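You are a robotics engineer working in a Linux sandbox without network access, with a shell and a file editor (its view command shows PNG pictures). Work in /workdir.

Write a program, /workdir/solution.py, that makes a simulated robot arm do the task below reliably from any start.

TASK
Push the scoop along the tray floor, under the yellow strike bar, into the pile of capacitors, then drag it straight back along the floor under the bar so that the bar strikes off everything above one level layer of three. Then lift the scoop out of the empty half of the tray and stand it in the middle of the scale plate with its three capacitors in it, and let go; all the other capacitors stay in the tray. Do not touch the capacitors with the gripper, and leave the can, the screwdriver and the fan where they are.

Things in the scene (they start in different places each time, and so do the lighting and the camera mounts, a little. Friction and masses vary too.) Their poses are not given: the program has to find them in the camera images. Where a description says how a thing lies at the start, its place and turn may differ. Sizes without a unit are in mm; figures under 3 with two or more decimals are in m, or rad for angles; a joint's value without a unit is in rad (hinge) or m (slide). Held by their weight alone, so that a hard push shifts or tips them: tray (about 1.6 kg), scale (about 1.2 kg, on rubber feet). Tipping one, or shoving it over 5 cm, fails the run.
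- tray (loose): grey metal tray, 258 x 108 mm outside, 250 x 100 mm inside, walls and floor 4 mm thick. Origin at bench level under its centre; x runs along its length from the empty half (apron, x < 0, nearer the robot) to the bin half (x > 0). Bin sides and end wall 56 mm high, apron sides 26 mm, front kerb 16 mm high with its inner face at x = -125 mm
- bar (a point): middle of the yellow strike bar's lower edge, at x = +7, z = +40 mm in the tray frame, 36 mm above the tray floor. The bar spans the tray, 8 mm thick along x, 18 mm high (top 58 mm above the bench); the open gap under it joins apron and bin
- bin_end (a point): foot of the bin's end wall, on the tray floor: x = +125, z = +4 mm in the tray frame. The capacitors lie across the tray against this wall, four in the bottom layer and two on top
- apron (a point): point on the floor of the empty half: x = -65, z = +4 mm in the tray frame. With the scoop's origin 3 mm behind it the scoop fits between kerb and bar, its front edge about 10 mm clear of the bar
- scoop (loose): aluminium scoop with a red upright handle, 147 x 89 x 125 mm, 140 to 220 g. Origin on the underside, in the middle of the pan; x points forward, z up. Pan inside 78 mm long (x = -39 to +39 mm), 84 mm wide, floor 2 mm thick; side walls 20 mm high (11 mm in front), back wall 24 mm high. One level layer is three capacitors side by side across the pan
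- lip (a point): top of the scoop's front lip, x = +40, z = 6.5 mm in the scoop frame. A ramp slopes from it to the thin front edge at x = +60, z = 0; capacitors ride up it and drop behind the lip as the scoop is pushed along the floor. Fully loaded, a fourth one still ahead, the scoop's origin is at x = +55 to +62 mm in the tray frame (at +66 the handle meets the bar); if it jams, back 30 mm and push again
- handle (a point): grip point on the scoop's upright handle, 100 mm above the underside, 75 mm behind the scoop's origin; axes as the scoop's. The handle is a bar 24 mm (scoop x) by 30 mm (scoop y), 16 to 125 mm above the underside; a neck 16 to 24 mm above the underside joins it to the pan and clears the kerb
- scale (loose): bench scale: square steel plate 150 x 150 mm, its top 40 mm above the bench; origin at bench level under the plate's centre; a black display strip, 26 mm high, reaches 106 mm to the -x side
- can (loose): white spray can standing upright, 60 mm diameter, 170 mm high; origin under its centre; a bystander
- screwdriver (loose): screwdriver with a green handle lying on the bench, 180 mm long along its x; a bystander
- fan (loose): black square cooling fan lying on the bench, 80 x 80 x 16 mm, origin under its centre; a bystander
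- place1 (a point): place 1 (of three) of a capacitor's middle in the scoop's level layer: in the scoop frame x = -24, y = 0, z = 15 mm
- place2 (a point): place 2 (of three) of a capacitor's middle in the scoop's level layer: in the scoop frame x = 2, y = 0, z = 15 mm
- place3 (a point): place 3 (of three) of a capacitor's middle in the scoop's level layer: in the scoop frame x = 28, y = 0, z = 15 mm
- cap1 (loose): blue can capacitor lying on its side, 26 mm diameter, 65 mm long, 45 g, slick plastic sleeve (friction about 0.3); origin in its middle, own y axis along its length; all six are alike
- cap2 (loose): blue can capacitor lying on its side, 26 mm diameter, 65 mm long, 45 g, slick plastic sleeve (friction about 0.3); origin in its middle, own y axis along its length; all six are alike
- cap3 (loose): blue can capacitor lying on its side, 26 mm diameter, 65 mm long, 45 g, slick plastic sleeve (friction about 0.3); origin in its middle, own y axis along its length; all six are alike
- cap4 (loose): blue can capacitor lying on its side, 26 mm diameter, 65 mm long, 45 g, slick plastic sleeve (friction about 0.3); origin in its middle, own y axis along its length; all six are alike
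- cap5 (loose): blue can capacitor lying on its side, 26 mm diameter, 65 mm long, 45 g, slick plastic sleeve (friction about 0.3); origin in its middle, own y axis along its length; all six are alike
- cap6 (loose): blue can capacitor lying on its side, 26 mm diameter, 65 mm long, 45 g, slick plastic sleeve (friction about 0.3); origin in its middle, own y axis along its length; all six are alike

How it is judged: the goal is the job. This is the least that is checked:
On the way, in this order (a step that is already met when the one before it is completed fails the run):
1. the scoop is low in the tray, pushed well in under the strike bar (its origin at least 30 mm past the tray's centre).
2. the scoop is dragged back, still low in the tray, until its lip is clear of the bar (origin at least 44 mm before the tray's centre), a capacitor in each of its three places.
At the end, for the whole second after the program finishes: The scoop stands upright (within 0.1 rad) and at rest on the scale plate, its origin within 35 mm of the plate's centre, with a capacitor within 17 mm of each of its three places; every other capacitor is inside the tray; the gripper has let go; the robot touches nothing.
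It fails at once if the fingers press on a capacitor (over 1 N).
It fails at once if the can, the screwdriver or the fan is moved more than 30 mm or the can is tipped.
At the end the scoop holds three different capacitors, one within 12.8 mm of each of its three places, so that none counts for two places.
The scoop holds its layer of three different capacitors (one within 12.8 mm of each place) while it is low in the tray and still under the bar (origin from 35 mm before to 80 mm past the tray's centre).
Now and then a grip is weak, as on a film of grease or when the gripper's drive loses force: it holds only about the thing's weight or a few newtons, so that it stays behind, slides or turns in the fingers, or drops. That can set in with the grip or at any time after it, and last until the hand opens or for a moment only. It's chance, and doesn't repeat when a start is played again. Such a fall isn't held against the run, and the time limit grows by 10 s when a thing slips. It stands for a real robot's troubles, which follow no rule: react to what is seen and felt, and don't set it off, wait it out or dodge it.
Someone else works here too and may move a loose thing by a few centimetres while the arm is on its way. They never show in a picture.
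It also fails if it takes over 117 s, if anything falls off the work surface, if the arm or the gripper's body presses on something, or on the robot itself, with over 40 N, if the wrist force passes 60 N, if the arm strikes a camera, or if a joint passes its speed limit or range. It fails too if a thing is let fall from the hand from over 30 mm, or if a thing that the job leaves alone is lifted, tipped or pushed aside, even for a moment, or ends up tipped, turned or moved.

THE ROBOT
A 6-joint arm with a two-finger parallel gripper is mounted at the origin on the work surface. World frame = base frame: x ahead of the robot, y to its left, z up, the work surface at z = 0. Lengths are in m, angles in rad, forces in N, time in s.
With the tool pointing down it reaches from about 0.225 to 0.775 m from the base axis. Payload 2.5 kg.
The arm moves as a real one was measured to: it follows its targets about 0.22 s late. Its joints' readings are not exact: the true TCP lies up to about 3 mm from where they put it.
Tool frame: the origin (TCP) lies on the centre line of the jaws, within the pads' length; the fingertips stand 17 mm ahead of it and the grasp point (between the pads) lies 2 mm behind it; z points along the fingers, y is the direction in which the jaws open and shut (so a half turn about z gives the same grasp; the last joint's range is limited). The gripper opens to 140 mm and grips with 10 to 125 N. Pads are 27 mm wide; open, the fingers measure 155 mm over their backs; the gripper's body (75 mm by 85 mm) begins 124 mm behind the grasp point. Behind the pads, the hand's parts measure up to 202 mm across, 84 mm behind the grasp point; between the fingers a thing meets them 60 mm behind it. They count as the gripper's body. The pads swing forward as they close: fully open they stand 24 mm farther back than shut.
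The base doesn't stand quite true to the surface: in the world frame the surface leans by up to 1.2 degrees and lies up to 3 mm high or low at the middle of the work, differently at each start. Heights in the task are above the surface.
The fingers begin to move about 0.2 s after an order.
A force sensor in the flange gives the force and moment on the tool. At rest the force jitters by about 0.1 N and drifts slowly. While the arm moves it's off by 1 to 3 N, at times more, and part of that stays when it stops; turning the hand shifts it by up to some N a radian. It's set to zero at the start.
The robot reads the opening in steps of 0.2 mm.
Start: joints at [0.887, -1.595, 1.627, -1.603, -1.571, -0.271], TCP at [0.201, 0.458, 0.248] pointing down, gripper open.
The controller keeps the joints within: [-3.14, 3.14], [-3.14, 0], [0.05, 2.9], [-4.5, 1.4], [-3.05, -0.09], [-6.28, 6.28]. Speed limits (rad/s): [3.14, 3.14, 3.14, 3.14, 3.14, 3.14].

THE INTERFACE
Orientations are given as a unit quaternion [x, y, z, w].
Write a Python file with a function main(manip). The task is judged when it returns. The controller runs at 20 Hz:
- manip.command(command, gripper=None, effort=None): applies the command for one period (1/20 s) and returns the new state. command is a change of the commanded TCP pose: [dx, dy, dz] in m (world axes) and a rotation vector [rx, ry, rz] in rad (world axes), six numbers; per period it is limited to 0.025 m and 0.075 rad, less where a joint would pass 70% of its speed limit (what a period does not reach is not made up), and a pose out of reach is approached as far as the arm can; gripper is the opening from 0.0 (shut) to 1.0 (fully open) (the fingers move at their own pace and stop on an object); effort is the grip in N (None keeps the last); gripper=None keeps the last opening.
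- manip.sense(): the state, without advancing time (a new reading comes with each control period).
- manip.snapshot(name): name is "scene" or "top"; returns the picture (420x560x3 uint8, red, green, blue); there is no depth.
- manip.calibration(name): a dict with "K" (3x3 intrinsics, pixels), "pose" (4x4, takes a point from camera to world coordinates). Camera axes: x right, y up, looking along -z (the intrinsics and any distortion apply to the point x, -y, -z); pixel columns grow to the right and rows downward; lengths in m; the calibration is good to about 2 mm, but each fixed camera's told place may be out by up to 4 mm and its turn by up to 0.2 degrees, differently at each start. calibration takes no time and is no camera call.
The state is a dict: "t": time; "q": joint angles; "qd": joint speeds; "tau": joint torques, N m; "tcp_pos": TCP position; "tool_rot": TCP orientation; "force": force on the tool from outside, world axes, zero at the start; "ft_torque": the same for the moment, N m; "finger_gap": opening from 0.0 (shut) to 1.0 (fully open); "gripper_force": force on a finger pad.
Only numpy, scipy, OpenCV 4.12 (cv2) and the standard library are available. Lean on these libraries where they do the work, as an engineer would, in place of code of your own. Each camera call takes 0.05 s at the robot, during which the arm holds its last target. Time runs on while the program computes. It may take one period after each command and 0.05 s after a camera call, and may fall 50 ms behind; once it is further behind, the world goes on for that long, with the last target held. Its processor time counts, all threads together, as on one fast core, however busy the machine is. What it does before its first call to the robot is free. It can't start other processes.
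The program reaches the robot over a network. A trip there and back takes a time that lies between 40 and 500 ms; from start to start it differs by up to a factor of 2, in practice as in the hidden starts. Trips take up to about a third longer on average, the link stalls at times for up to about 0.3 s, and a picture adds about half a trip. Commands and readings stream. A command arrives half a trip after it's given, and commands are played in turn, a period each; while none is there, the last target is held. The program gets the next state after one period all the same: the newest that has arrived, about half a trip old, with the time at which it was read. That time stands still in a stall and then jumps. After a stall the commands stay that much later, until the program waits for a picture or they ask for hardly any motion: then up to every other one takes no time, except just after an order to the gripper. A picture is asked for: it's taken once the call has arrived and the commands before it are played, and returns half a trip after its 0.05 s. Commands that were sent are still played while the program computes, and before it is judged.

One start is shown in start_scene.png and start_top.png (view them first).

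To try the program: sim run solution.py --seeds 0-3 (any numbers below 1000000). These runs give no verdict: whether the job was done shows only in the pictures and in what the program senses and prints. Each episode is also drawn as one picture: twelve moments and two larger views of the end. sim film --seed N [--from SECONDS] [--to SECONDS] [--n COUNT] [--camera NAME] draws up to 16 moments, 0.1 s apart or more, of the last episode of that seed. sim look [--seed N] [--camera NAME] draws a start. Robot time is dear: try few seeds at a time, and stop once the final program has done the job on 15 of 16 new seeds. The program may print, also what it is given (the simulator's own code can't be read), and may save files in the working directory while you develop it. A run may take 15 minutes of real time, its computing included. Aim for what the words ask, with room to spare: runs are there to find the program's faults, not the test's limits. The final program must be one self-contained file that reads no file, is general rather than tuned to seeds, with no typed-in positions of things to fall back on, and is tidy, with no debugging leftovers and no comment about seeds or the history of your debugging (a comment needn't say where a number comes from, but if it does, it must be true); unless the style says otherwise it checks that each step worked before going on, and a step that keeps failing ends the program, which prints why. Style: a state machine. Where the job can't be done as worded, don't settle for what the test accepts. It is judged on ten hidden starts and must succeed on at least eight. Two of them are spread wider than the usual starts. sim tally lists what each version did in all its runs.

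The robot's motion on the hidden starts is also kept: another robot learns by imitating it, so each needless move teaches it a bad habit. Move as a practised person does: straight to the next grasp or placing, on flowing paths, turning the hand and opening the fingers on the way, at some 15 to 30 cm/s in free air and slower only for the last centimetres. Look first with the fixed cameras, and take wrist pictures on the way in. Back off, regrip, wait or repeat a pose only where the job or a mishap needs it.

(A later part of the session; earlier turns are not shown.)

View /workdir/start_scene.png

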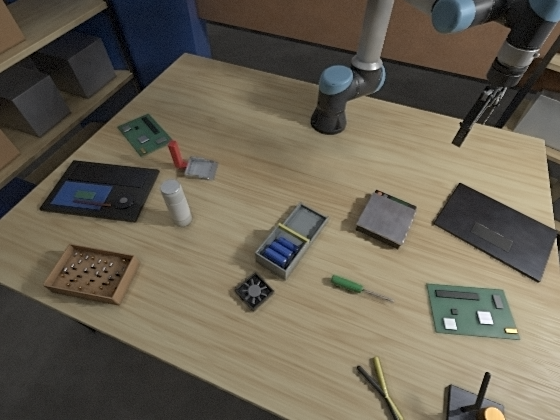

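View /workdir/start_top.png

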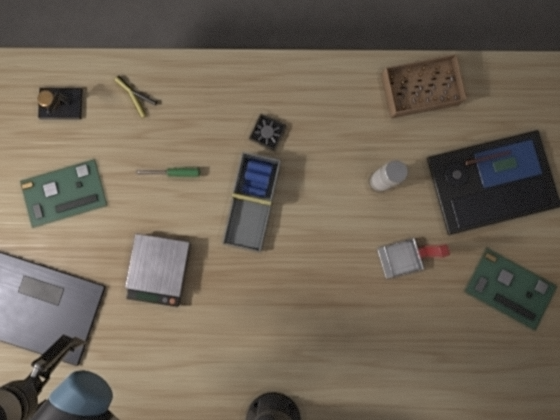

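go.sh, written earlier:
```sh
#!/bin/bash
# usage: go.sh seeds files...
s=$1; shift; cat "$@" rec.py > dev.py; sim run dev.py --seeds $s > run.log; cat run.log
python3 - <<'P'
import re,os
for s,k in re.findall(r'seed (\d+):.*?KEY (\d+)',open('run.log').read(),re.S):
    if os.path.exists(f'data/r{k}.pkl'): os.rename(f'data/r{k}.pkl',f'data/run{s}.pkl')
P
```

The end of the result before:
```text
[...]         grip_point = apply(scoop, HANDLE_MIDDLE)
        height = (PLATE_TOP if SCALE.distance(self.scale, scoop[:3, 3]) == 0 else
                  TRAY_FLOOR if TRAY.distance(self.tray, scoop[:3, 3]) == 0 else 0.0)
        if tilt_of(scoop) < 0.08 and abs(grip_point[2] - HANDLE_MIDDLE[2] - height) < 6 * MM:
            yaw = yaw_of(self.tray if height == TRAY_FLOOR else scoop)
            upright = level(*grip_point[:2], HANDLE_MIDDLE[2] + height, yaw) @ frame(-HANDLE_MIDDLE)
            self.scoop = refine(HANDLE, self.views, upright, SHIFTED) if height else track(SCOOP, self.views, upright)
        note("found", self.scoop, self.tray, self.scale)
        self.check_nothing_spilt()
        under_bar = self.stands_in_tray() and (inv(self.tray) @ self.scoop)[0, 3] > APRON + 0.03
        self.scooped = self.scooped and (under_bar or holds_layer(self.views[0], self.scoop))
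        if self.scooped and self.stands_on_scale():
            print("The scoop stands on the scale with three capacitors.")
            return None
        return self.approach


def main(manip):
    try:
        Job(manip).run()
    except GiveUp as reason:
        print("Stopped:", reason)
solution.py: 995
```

```bash
cd /workdir && cat -n solution.py | sed -n 1,560p
```

```bash
cd /workdir && cat -n solution.py | sed -n 560,1120p; cat go.sh rec.py
```

```text
     1	"""Scoop one level layer of three capacitors out of the tray and stand the scoop on the scale.
     2	
     3	The two fixed cameras give the bench plane and the poses of scoop, tray, scale and can; the wrist
     4	sensor finds the tray floor and the scale plate and tells when the push jams. The job itself is the
     5	state machine in class Job. Poses are 4x4 frames in the bench frame (z = 0 on the bench), in metres.
     6	"""
     7	import copy
     8	import itertools
     9	from collections import Counter
    10	
    11	import cv2
    12	import numpy as np
    13	from scipy.optimize import least_squares
    14	from scipy.spatial.transform import Rotation
    15	
    16	cv2.setNumThreads(1)
    17	
    18	# ---------------------------------------------------------------- geometry
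    19	MM = 1e-3
    20	UP = np.array([0.0, 0.0, 1.0])
    21	inv = np.linalg.inv
    22	norm = np.linalg.norm
    23	
    24	
    25	def frame(position=(0, 0, 0), rotvec=(0, 0, 0)):
    26	    T = np.eye(4)
    27	    T[:3, :3] = cv2.Rodrigues(np.array(rotvec, float))[0]
    28	    T[:3, 3] = position
    29	    return T
    30	
    31	
    32	def level(x, y, z, yaw=0.0):
    33	    return frame((x, y, z), (0, 0, yaw))
    34	
    35	
    36	def apply(T, points):
    37	    return np.asarray(points) @ T[:3, :3].T + T[:3, 3]
    38	
    39	
    40	def yaw_of(T):
    41	    return np.arctan2(T[1, 0], T[0, 0])
    42	
    43	
    44	def tilt_of(T):
    45	    return np.arccos(min(T[2, 2], 1.0))
    46	
    47	
    48	def wrap(angle):
    49	    return (angle + np.pi) % (2 * np.pi) - np.pi
    50	
    51	
    52	def ramp(values, low, high):
    53	    return np.clip((values - low) / (high - low), 0, 1)
    54	
    55	
    56	def lattice(xs, ys, zs):
    57	    """All combinations of the given coordinates (mm), as points in m."""
    58	    return np.array(list(itertools.product(xs, ys, zs)), float) * MM
    59	
    60	
    61	def corners_of(boxes):
    62	    return np.concatenate([lattice(*box) for box in boxes])
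    63	
    64	
    65	def ring(radius, z, count):
    66	    angles = np.linspace(0, 2 * np.pi, count, endpoint=False)
    67	    return np.c_[radius * np.cos(angles), radius * np.sin(angles), np.full(count, z)] * MM
    68	
    69	
    70	# ---------------------------------------------------------------- the things
    71	class Model:
    72	    """A thing as the cameras see it.
    73	
    74	    boxes: its solid pieces as x, y and z ranges in mm; the first is the floor or plate, if only a point.
    75	    marks: (colour, points) groups that show that colour in the pictures; they score a guessed pose.
    76	    anchor: (colour, point) a point of the thing from which the search starts.
    77	    turns: how many turns about the vertical the search tries.
    78	    """
    79	
    80	    def __init__(self, boxes, marks, anchor=None, turns=1):
    81	        self.boxes = np.float32(np.array(boxes) * MM)
    82	        self.corners = corners_of(boxes)
    83	        self.marks, self.anchor, self.turns = marks, anchor, turns
    84	
    85	    def distance(self, pose, points):
    86	        """Horizontal distance of points from the thing's bounding box."""
    87	        local = apply(inv(pose), points)[..., :2]
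    88	        return norm(local - np.clip(local, self.corners.min(0)[:2], self.corners.max(0)[:2]), axis=-1)
    89	
    90	
    91	TRAY = Model(
    92	    boxes=[((-125, 125), (-50, 50), (0, 4)), ((3, 11), (-54, 54), (40, 58)),
    93	           ((-129, -125), (-54, 54), (0, 16)), ((125, 129), (-54, 54), (0, 56)),
    94	           ((-129, 3), (-54, -50), (0, 26)), ((-129, 3), (50, 54), (0, 26)),
    95	           ((3, 125), (-54, -50), (0, 56)), ((3, 125), (50, 54), (0, 56))],
    96	    marks=[("grey", lattice((-118, -80, -40, 30, 70, 118), (-44, 44), (26,))),
    97	           ("warm", np.r_[lattice((-110, -60, 60, 110), (-68, 68), (26,)), lattice((-143, 148), (-30, 30), (20,))]),
    98	           ("warm", lattice((7,), (-40, -20, 0, 20, 40), (56,))),
    99	           ("blue", lattice((75, 95), (-15, 15), (35,)))],
   100	    anchor=("blue", (85 * MM, 0, 35 * MM)), turns=72)
   101	PAN = [((-39, 40), (-42, 42), (0, 2)), ((-41.5, -39), (-44.5, 44.5), (0, 24)),
   102	       ((-39, 15), (-44.5, -42), (0, 20)), ((-39, 15), (42, 44.5), (0, 20)),
   103	       ((15, 40), (-44.5, -42), (0, 11)), ((15, 40), (42, 44.5), (0, 11)),
   104	       ((39, 50), (-44.5, 44.5), (0, 5.5)), ((50, 60), (-44.5, 44.5), (0, 1))]
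   105	STALK = [((-87, -63), (-15, 15), (16, 125)), ((-63, -41.5), (-12, 12), (16, 24))]
   106	HANDLE_MIDDLE = np.array([-75, 0, 70]) * MM
   107	SCOOP = Model(
   108	    boxes=PAN + STALK,
   109	    marks=[("not warm", lattice((-30, 0, 25, 50), (-35, 0, 35), (8,))),
   110	           ("not grey", np.r_[lattice((-20, 15, 50), (-56, 56), (8,)), lattice((72,), (-30, 0, 30), (0,)),
   111	                              lattice((-53,), (-40, -30, 30, 40), (20,))]),
   112	           ("red", lattice((-75,), (0,), (30, 50, 70, 90, 115)))],
   113	    anchor=("red", HANDLE_MIDDLE), turns=60)
   114	# Over the grey tray or scale only the red handle stands out, and in the hand only its foot.
   115	HANDLE = Model(
   116	    boxes=[((0, 0), (0, 0), (0, 0))] + STALK,
   117	    marks=[("red", np.r_[lattice((-68,), (-7, 7), (28, 40, 52)), lattice((-54,), (-5, 5), (24,))]),
   118	           ("not red", np.r_[lattice((-32,), (-10, 0, 10), (20,)), lattice((-70,), (-27, 27), (25, 45))])])
   119	SCALE = Model(
   120	    boxes=[((-75, 75), (-75, 75), (34, 40)), ((-72, 72), (-72, 72), (2, 34)), ((-106, -72), (-72, 72), (2, 26))],
   121	    marks=[("pale", lattice((-60, 0, 62), (-62, 0, 62), (40,))),
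   122	           ("warm", np.r_[lattice((-80, -10, 60), (-90, 90), (25,)), lattice((-120, 92), (-55, 0, 55), (25,))]),
   123	           ("dark", lattice((-92,), (0, 20, 40, 60), (26,)))],
   124	    anchor=("broad", (-15 * MM, 0, 35 * MM)), turns=48)
   125	CAN = Model(
   126	    boxes=[((-30, 30), (-30, 30), (0, 170))],
   127	    marks=[("white", ring(20, 170, 8)), ("pale", lattice((0,), (0,), (80, 110, 140))),
   128	           ("warm", ring(46, 170, 12)), ("warm", ring(55, 0, 12))],
   129	    anchor=("white", (0, 0, 170 * MM)))
   130	
   131	CAPACITOR = 26 * MM
   132	CAN_RADIUS = 30 * MM
   133	TRAY_FLOOR = 4 * MM
   134	PLATE_TOP = 40 * MM
   135	# Lines along the pan, a point a millimetre, at the height of the capacitors' middles.
   136	ALONG_PAN = lattice(range(-54, 57), (-12, 12), (15,)).reshape(-1, 2, 3)
   137	# Where the scoop comes down in the tray.
   138	LANDING = lattice(range(-110, -10, 8), (-20, 0, 20), (20,))[None]
   139	ROUND_CAN = np.r_[ring(40, 0, 12), ring(40, 175, 12)]
   140	# Boxes round the fingers, the linkage and the wrist, in the tool frame.
   141	HAND = [lattice((-17, 17), (-46, 46), (-65, 19)), lattice((-25, 25), (-85, 85), (-150, -65)),
   142	        lattice((-55, 55), (-55, 55), (-400, -150))]
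   143	
   144	# ---------------------------------------------------------------- vision
   145	GRID = 3 * MM
   146	# The part of the bench within the arm's reach, as a grid of points.
   147	WORK_AREA = np.dstack(np.meshgrid(np.arange(0.15, 0.90, GRID), np.arange(-0.60, 0.60, GRID), [0.0], indexing="ij"))
   148	TINT_BLUR = 2.0                                                 # pixels: colour is less sharp than brightness
   149	SUBPIXELS = np.array([(-3, -1), (1, -3), (3, 1), (-1, 3)]) / 8  # where in a pixel rays are cast
   150	# How far x, y, z and the turns about them may be off when a pose is fitted.
   151	STANDING = np.array([0.02, 0.02, 0, 0, 0, 0.2])
   152	LEANING = np.array([0.02, 0.02, 0.02, 0.2, 0.2, 0.1])
   153	SHIFTED = np.array([0.005, 0.005, 0, 0, 0, 0])
   154	
   155	
   156	class Camera:
   157	    def __init__(self, K, pose):
   158	        self.K, self.pose = np.asarray(K, float), np.asarray(pose, float)
   159	
   160	    def seen_from(self, pose):
   161	        return Camera(self.K, inv(pose) @ self.pose)
   162	
   163	    def project(self, points):
   164	        p = (points - self.pose[:3, 3]) @ ((self.pose[:3, :3] * (1, -1, -1)) @ self.K.T)
   165	        return p[..., :2] / p[..., 2:]
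   166	
   167	    def rays(self, pixels):
   168	        return ((pixels - self.K[:2, 2]) / np.diag(self.K)[:2] * (1, -1)) @ self.pose[:3, :2].T - self.pose[:3, 2]
   169	
   170	    def on_bench(self, pixels):
   171	        rays = self.rays(pixels)
   172	        return self.pose[:3, 3] - rays * (self.pose[2, 3] / rays[:, 2:])
   173	
   174	
   175	def blur(image, sigma):
   176	    return cv2.GaussianBlur(image, (0, 0), sigma).reshape(image.shape)
   177	
   178	
   179	class View:
   180	    """One picture, split into colour maps (0 to 1). Colours are judged against the bench's own."""
   181	
   182	    def __init__(self, camera, picture):
   183	        self.camera = camera
   184	        rgb = picture.astype(np.float32)
   185	        self.light = rgb @ np.float32([0.299, 0.587, 0.114])
   186	        self.tint = rgb[..., :1] - rgb[..., 1:]
   187	        total = 3 * blur(self.light, TINT_BLUR) + 20
   188	        rosy, warm = self.tint[..., 0] / total, self.tint[..., 1] / total
   189	        warm0, rosy0, light0 = (np.median(self.at(m, WORK_AREA[::4, ::4])) for m in (warm, rosy, self.light))
   190	        cool, bright = 1 - warm / warm0, self.light / light0
   191	        red, grey = ramp(rosy - rosy0, 0.03, 0.11), ramp(cool, 0.25, 0.75)
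   192	        self.colour = {
   193	            "grey": grey, "red": red,
   194	            "warm": (1 - grey) * (1 - red),  # the wood and the yellow bar
   195	            "blue": ramp(-warm, 0.06, 0.13),
   196	            "dark": ramp(cool, 0.1, 0.4) * ramp(-bright, -0.6, -0.4),
   197	            "pale": ramp(cool, 0.15, 0.5) * ramp(bright, 0.45, 0.65),
   198	            "white": grey * ramp(bright, 0.55, 0.75)}
   199	        self.colour.update({f"not {name}": 1 - self.colour[name] for name in ("grey", "red", "warm")})
   200	        self.clear = np.ones_like(self.light)
   201	
   202	    def without(self, screens):
   203	        """This view with things that hide or confuse blanked out; screens: the corners of each."""
   204	        view = copy.copy(self)
   205	        view.clear = self.clear.copy()
   206	        for corners in screens:
   207	            cv2.fillConvexPoly(view.clear, cv2.convexHull(np.int32(np.round(self.camera.project(corners)))), 0)
   208	        return view
   209	
   210	    def at(self, image, points):
   211	        """The image's values where a two-dimensional array of points appears."""
   212	        return cv2.remap(image, np.float32(self.camera.project(points)), None, cv2.INTER_LINEAR)
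   213	
   214	    def shows(self, colour, points):
   215	        return self.at(self.colour[colour], points)
   216	
   217	
   218	def match_grain(views):
   219	    """Match patches of bare wood between two views.
   220	
   221	    Returns where each patch lies in either view, and a weight matrix for each match.
   222	    """
   223	    grains = []
   224	    for view in views:
   225	        shade = np.log(view.at(view.light, WORK_AREA) + 5)
   226	        bare = cv2.erode(np.uint8(view.shows("warm", WORK_AREA) > 0.7), np.ones((9, 9), np.uint8))
   227	        grains.append((np.clip(blur(shade, 0.8) - blur(shade, 3), -0.03, 0.03) * bare, bare))
   228	    (first, bare), (second, _) = grains
   229	    slopes = np.dstack(np.gradient(first))
   230	    half, reach = 16, 9
   231	    edge = half + reach
   232	    here, there, weights = [], [], []
   233	    for i, j in itertools.product(range(edge, first.shape[0] - edge, 20), range(edge, first.shape[1] - edge, 24)):
   234	        patch = np.s_[i - half:i + half + 1, j - half:j + half + 1]
   235	        if bare[patch].mean() < 0.7:
   236	            continue
   237	        match = cv2.matchTemplate(second[i - edge:i + edge + 1, j - edge:j + edge + 1], first[patch],
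   238	                                  cv2.TM_CCOEFF_NORMED)
   239	        _, best, _, (v, u) = cv2.minMaxLoc(match)
   240	        if best > 0.6 and 0 < u < 2 * reach:
   241	            before, peak, after = match[u - 1:u + 2, v]
   242	            u += 0.5 * (before - after) / (before - 2 * peak + after)
   243	            here.append(WORK_AREA[i, j])
   244	            there.append(WORK_AREA[i, j] + np.array([u - reach, v - reach, 0]) * GRID)
   245	            # A match is sharp across the grain and vague along it.
   246	            axes = np.linalg.svd(slopes[patch].reshape(-1, 2), full_matrices=False)[2]
   247	            weights.append(axes / [[0.5 * MM], [6 * MM]])
   248	    return np.reshape(here, (-1, 3)), np.reshape(there, (-1, 3)), np.reshape(weights, (-1, 2, 2))
   249	
   250	
   251	def survey(views):
   252	    """The bench frame in the world, and the cameras in the bench frame, corrected to agree with each other."""
   253	    *places, weights = match_grain(views)
   254	    pixels = [view.camera.project(points) for view, points in zip(views, places)]
   255	    # Unknowns, in units of their expected size: bench height and lean, then each camera's shift and turn.
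   256	    spread = np.r_[3 * MM, 0.012, 0.012, np.tile([2 * MM] * 3 + [0.0015] * 3, 2)]
   257	    middle = WORK_AREA.mean((0, 1))
   258	
   259	    def unpack(x):
   260	        x = x * spread
   261	        bench = frame(middle + x[0] * UP, (x[1], x[2], 0)) @ frame(-middle)
   262	        return bench, [Camera(view.camera.K, inv(bench) @ view.camera.pose @ frame(error[:3], error[3:]))
   263	                       for view, error in zip(views, x[3:].reshape(2, 6))]
   264	
   265	    def misfit(x):
   266	        a, b = (camera.on_bench(p) for camera, p in zip(unpack(x)[1], pixels))
   267	        return np.r_[np.arcsinh(np.einsum("nij,nj->ni", weights, (a - b)[:, :2])).ravel(), x]
   268	
   269	    return unpack(least_squares(misfit, np.zeros(len(spread)), ftol=1e-4).x)
   270	
   271	
   272	def score(model, views, poses):
   273	    """How well each pose agrees with those of the model's colour marks that can be seen, 0 to 1."""
   274	    poses = np.reshape(poses, (-1, 4, 4))
   275	    total = 0.0
   276	    for colour, points in model.marks:
   277	        points = points @ poses[:, :3, :3].transpose(0, 2, 1) + poses[:, None, :3, 3]
   278	        agree, seen = 0.05, 0.1
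   279	        for view in views:
   280	            pixels = np.float32(view.camera.project(points))
   281	            clear, shown = (cv2.remap(m, pixels, None, cv2.INTER_LINEAR) for m in (view.clear, view.colour[colour]))
   282	            agree, seen = agree + (clear * shown).sum(1), seen + clear.sum(1)
   283	        total += agree / seen
   284	    return total / len(model.marks)
   285	
   286	
   287	def search(model, views, near=None, taken=()):
   288	    """Best coarse pose on the bench, and its score.
   289	
   290	    near: an earlier pose to keep close to, by preference turned alike. taken: (model, pose) of things in the way.
   291	    """
   292	    colour, anchor = model.anchor
   293	    spots = WORK_AREA[::2, ::2] + anchor[2] * UP
   294	    yaws = np.linspace(-np.pi, np.pi, model.turns, endpoint=False)
   295	    if near is not None:
   296	        likely = norm(spots - apply(near, anchor), axis=-1) < 0.06
   297	        yaws = yaw_of(near) + np.arange(-3, 4) * 0.1
   298	    elif colour == "broad":
   299	        # Places well inside a grey patch.
   300	        depth = cv2.distanceTransform(np.uint8(views[0].shows("grey", spots) > 0.3), cv2.DIST_L2, 3) * 2 * GRID
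   301	        likely = (depth > 0.055) & (depth > cv2.dilate(depth, np.ones((3, 3))) - 0.004)
   302	    else:
   303	        likely = np.min([view.shows(colour, spots) for view in views], 0) > 0.4
   304	    for other, pose in taken:
   305	        likely &= other.distance(pose, spots) > 0.02
   306	    spots = spots[likely]
   307	    best = None, 0.0
   308	    for yaw in yaws if len(spots) else ():
   309	        poses = np.tile(level(0, 0, 0, yaw), (len(spots), 1, 1))
   310	        poses[:, :3, 3] = spots - poses[0, :3, :3] @ anchor
   311	        scores = score(model, views, poses) - (0 if near is None else 0.2 * abs(yaw - yaw_of(near)))
   312	        if scores.max() > best[1]:
   313	            best = poses[scores.argmax()], scores.max()
   314	    return best
   315	
   316	
   317	def cast(model, origin, rays):
   318	    """Trace rays given in the model's frame. Returns the face each meets (0: none, 1: the floor) and the point."""
   319	    inverse = 1 / np.ascontiguousarray(rays.T, np.float32)
   320	    depth, face = np.full(len(rays), 9, np.float32), np.zeros(len(rays), int)
   321	    for k, box in enumerate(model.boxes - np.float32(origin)[:, None]):
   322	        a, b = box[:, :1] * inverse, box[:, 1:] * inverse
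   323	        entries = np.minimum(a, b)
   324	        entry = entries.max(0)
   325	        hit = np.flatnonzero(entry < np.minimum(np.maximum(a, b).min(0), depth))
   326	        depth[hit] = entry[hit]
   327	        face[hit] = 3 + 3 * k - entries[:, hit].argmax(0)
   328	    return face, origin + rays * depth[:, None]
   329	
   330	
   331	def draw(model, camera, size):
   332	    """Draw the model for a camera given in its frame.
   333	
   334	    Returns the window of the picture, and per pixel of it the share that each face covers, the point of the model
   335	    nearby, and how much of the model there is nearby.
   336	    """
   337	    corners, size = camera.project(model.corners), np.array(size[::-1])
   338	    low, high = np.int32(np.clip(corners.min(0) - 7, 0, size - 9)), np.int32(np.clip(corners.max(0) + 9, 9, size))
   339	    window = np.s_[low[1]:high[1], low[0]:high[0]]
   340	    pixels = np.mgrid[window][::-1]
   341	    shape, pixels = pixels.shape[1:], pixels.reshape(2, -1).T
   342	    face, points = cast(model, camera.pose[:3, 3], camera.rays((pixels[:, None] + SUBPIXELS).reshape(-1, 2)))
   343	    shown = np.bincount(np.r_[0, 1, face]) > 0
   344	    face, count = (np.cumsum(shown) - 1)[face], shown.sum()
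   345	    cover = np.bincount(np.arange(len(face)) // len(SUBPIXELS) * count + face, minlength=len(pixels) * count)
   346	    cover = np.float32(cover.reshape(*shape, -1) / len(SUBPIXELS))
   347	    solid = blur(1 - cover[..., 0], 1.5)
   348	    surface = np.float32((points * (face > 0)[:, None]).reshape(*shape, -1, 3).mean(2))
   349	    return window, cover, blur(surface, 1.5) / (solid[..., None] + 1e-6), solid
   350	
   351	
   352	def compare(model, pose, view, softness):
   353	    """Draw the model, each face in the shade that suits the picture best, and compare it with the picture.
   354	
   355	    Returns the normal equations for a change of pose in the model's frame.
   356	    """
   357	    camera = view.camera.seen_from(pose)
   358	    window, cover, surface, solid = draw(model, camera, view.light.shape)
   359	    clear = (view.clear[window] * (view.colour["blue"][window] < 0.3))[..., None]
   360	    used = (solid > 0.03) & (clear[..., 0] > 0)
   361	    matrix, vector = np.zeros((6, 6)), np.zeros(6)
   362	    if used.sum() < 30:
   363	        return matrix, vector
   364	    surface = surface[used].astype(float)
   365	    moves = list(np.eye(3)) + [np.cross(axis, surface) for axis in np.eye(3)]
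   366	    flow = np.stack([camera.project(surface + 1e-4 * move) for move in moves], -1)
   367	    flow = np.float32((flow - camera.project(surface)[..., None]) / 1e-4)
   368	
   369	    for seen, sharpness, noise in ((blur(view.light[window][..., None], softness), np.hypot(0.6, softness), 9.0),
   370	                                   (view.tint[window], TINT_BLUR, 3.0)):
   371	        share = blur(cover, sharpness)
   372	        # The background and the floor carry shadows, so they take their shade from the pixels nearby.
   373	        behind = 0
   374	        for part in (share[..., :1], share[..., 1:2]):
   375	            pure = clear * part ** 16
   376	            behind += part * blur(seen * pure, 2.5) / (blur(pure, 2.5) + 1e-20)
   377	        faces, target = share[used][:, 2:], (seen - behind)[used]
   378	        weight = np.ones((len(faces), 1), np.float32)
   379	        usual = faces.sum(1) @ target / (faces.sum(1) @ faces.sum(1) + 1e-6)  # slivers of faces tend to this shade
   380	        for _ in range(2):
   381	            weighted = (faces * weight).T
   382	            shading = inv(weighted @ faces + np.eye(faces.shape[1], dtype=np.float32))
   383	            shades = shading @ (weighted @ target + usual)
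   384	            misfit = (target - faces @ shades) / noise
   385	            weight = 1 / (1 + (misfit ** 2).mean(1, keepdims=True) / 4)
   386	        slope = np.stack(np.gradient(behind + share[..., 2:] @ shades, axis=(1, 0)), -1)[used]
   387	        jacobian = -(slope @ flow).reshape(len(faces), -1) / noise
   388	        jacobian = (jacobian - faces @ (shading @ (weighted @ jacobian))).reshape(len(faces), -1, 6)
   389	        weighted = (jacobian * weight[..., None]).reshape(-1, 6).T
   390	        matrix += weighted @ jacobian.reshape(-1, 6)
   391	        vector += weighted @ misfit.ravel()
   392	    return matrix, vector
   393	
   394	
   395	def refine(model, views, pose, freedom=STANDING):
   396	    """Fit the model to the pictures, coarse to fine."""
   397	    free = np.flatnonzero(freedom)
   398	    prior, total = 10 / freedom[free] ** 2, np.zeros(6)
   399	    for softness in [1.5, 1.0, 0.6] + [0.4] * 11:
   400	        matrices, vectors = zip(*(compare(model, pose, view, softness) for view in views))
   401	        step = np.zeros(6)
   402	        # The shades follow the picture and so hide part of the error: step somewhat further.
   403	        step[free] = 1.4 * np.linalg.solve(sum(matrices)[np.ix_(free, free)] + np.diag(prior),
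   404	                                           sum(vectors)[free] - prior * total[free])
   405	        total += step
   406	        pose = pose @ frame(step[:3], step[3:])
   407	        if softness < 0.5 and norm(step[:3]) + 0.06 * norm(step[3:]) < 0.15 * MM:
   408	            break
   409	    return pose
   410	
   411	
   412	def track(model, views, pose):
   413	    """The pose of a thing that was seen before and may have been moved a little since."""
   414	    found, quality = search(model, views, near=pose)
   415	    pose = refine(model, views, pose)
   416	    if quality > score(model, views, pose)[0] - 0.02 and norm((found - pose)[:2, 3]) > 8 * MM:
   417	        found = refine(model, views, found)
   418	        if score(model, views, found)[0] > score(model, views, pose)[0]:
   419	            return found
   420	    return pose
   421	
   422	
   423	def red_overlap(views, scoop):
   424	    """How well the handle of a scoop at this pose covers the red around it, 0 to 1."""
   425	    shares = []
   426	    for view in views:
   427	        window, _, _, solid = draw(HANDLE, view.camera.seen_from(scoop), view.light.shape)
   428	        red = view.colour["red"][window]
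   429	        shares.append(np.minimum(solid, red).sum() / (np.maximum(solid, red).sum() + 1e-6))
   430	    return np.mean(shares)
   431	
   432	
   433	def find_by_handle(views, near):
   434	    """The scoop's pose, upright or leaning, from its red handle; its turn is like that of near. None if unseen."""
   435	    steps = np.arange(-200, 201, 5)
   436	    space = np.stack(np.meshgrid(steps, steps, np.arange(0, 180, 5)), -1).reshape(len(steps), -1, 3) * MM
   437	    space[..., :2] += apply(near, HANDLE_MIDDLE)[:2]
   438	    red = space[np.min([view.shows("red", space) for view in views], 0) > 0.6]
   439	    if len(red) < 100:
   440	        return None
   441	    middle = red.mean(0)
   442	    axis = np.linalg.svd(red - middle, full_matrices=False)[2][0]
   443	    lean = Rotation.align_vectors([axis * np.sign(axis[2])], [UP])[0].as_rotvec()
   444	    starts = [frame(middle, lean)] + [level(*middle[:2], HANDLE_MIDDLE[2] + height) for height in (0, PLATE_TOP)]
   445	    fits = [start @ level(0, 0, 0, yaw_of(near)) @ frame(-HANDLE_MIDDLE) for start in starts]
   446	    for _ in range(2):
   447	        fits = [refine(HANDLE, views, pose, LEANING) for pose in fits]
   448	    note("fits", *fits, np.array([red_overlap(views, p) for p in fits]))
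   449	    return max(fits, key=lambda pose: red_overlap(views, pose))
   450	
   451	
   452	def holds_layer(view, scoop):
   453	    """Whether the blue along the pan is as long as three capacitors, on both sides of its middle."""
   454	    blue = -view.at(view.tint[..., 1], apply(scoop, ALONG_PAN))
   455	    lengths = (blue > 0.5 * np.percentile(blue, 80, axis=0)).sum(0) * MM
   456	    note("layer", lengths)
   457	    return lengths.min() > 2.65 * CAPACITOR and view.shows("blue", apply(scoop, ALONG_PAN)).mean() > 0.5
   458	
   459	
   460	# ---------------------------------------------------------------- the arm
   461	PERIOD = 0.05
   462	STROKE = 140 * MM
   463	DOWN = frame(rotvec=(np.pi, 0, 0))
   464	FAST, BRISK, GENTLE = 0.28, 0.18, 0.09  # m/s
   465	TURN_RATE = 1.25                        # rad/s
   466	ROUNDING = np.hanning(11)[1:-1]         # filter that eases paths in and out and rounds their corners
   467	WRIST_RANGE = 6.0
   468	CONTACT = 4.0                           # N
   469	
   470	
   471	def tool_frame(p):
   472	    """TCP frame from a waypoint [x, y, z, lean x, lean y, yaw], whose yaw counts on past a half turn."""
   473	    return level(p[0], p[1], p[2], p[5]) @ frame(rotvec=(p[3], p[4], 0)) @ DOWN
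   474	
   475	
   476	def waypoint(T, near_yaw):
   477	    T = T @ DOWN
   478	    yaw = near_yaw + wrap(yaw_of(T) - near_yaw)
   479	    lean = Rotation.from_matrix((level(0, 0, 0, -yaw) @ T)[:3, :3]).as_rotvec()
   480	    return np.r_[T[:3, 3], lean[:2], yaw + lean[2]]
   481	
   482	
   483	def shifted(p, x=0.0, y=0.0, z=0.0):
   484	    return p + (x, y, z, 0, 0, 0)
   485	
   486	
   487	class Arm:
   488	    """Streams motions to the robot. Poses and forces are in the bench frame."""
   489	
   490	    def __init__(self, manip, bench):
   491	        self.manip, self.bench = manip, bench
   492	        self.state = manip.sense()
   493	        self.target = waypoint(self.tcp, 0.0)
   494	        self.tare()
   495	
   496	    @property
   497	    def tcp(self):
   498	        return inv(self.bench) @ frame(self.state["tcp_pos"], Rotation.from_quat(self.state["tool_rot"]).as_rotvec())
   499	
   500	    @property
   501	    def gap(self):
   502	        return self.state["finger_gap"] * STROKE
   503	
   504	    @property
   505	    def force(self):
   506	        return (self.state["force"] - self.rest["force"]) @ self.bench[:3, :3]
   507	
   508	    @property
   509	    def moment(self):
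   510	        return (self.state["ft_torque"] - self.rest["ft_torque"]) @ self.bench[:3, :3]
   511	
   512	    def tare(self):
   513	        self.rest = self.state
   514	
   515	    def refresh(self):
   516	        """Read the state after a picture. If the arm rests short of its target, go on from where it is."""
   517	        self.state = self.manip.sense()
   518	        if norm(self.state["qd"]) < 0.005 and norm(self.tcp[:3, 3] - self.target[:3]) > 4 * MM:
   519	            self.target = waypoint(self.tcp, self.target[5])
   520	
   521	    def wrist_at(self, p):
   522	        """The last joint's angle, roughly, at a waypoint."""
   523	        here = waypoint(self.tcp, self.target[5])
   524	        return self.state["q"][5] + np.arctan2(p[1], p[0]) - np.arctan2(here[1], here[0]) - (p[5] - here[5])
   525	
   526	    def step(self, target=None, gap=None, effort=None):
   527	        target = self.target if target is None else target
   528	        old, new = (self.bench @ tool_frame(p) for p in (self.target, target))
   529	        turn = Rotation.from_matrix(new[:3, :3] @ old[:3, :3].T).as_rotvec()
   530	        self.state = self.manip.command(np.r_[new[:3, 3] - old[:3, 3], turn],
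   531	                                        gripper=None if gap is None else gap / STROKE, effort=effort)
   532	        self.target = target
   533	
   534	    def arrived(self):
   535	        return norm(self.tcp[:3, 3] - self.target[:3]) < 1.5 * MM
   536	
   537	    def hold(self, seconds):
   538	        for _ in range(round(seconds / PERIOD)):
   539	            self.step()
   540	
   541	    def wait(self, done, seconds):
   542	        """Hold still until done() or for so long. Returns done()."""
   543	        for _ in range(round(seconds / PERIOD)):
   544	            if done():
   545	                return True
   546	            self.step()
   547	        return done()
   548	
   549	    def plan(self, legs):
   550	        """Waypoints, one a period, along legs of (waypoint, speed), with the corners rounded."""
   551	        times, points = [0.0], [self.target]
   552	        for goal, speed in legs:
   553	            change = goal - points[-1]
   554	            times.append(times[-1] + max(norm(change[:3]) / speed, norm(change[3:]) / TURN_RATE, 1e-3))
   555	            points.append(goal)
   556	        pad = len(ROUNDING) - 1
   557	        ticks = np.arange(1 - pad, np.ceil(times[-1] / PERIOD) + pad + 1) * PERIOD
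   558	        return np.transpose([np.convolve(np.interp(ticks, times, column), ROUNDING / ROUNDING.sum(), "valid")
   559	                             for column in np.transpose(points)])
   560
```

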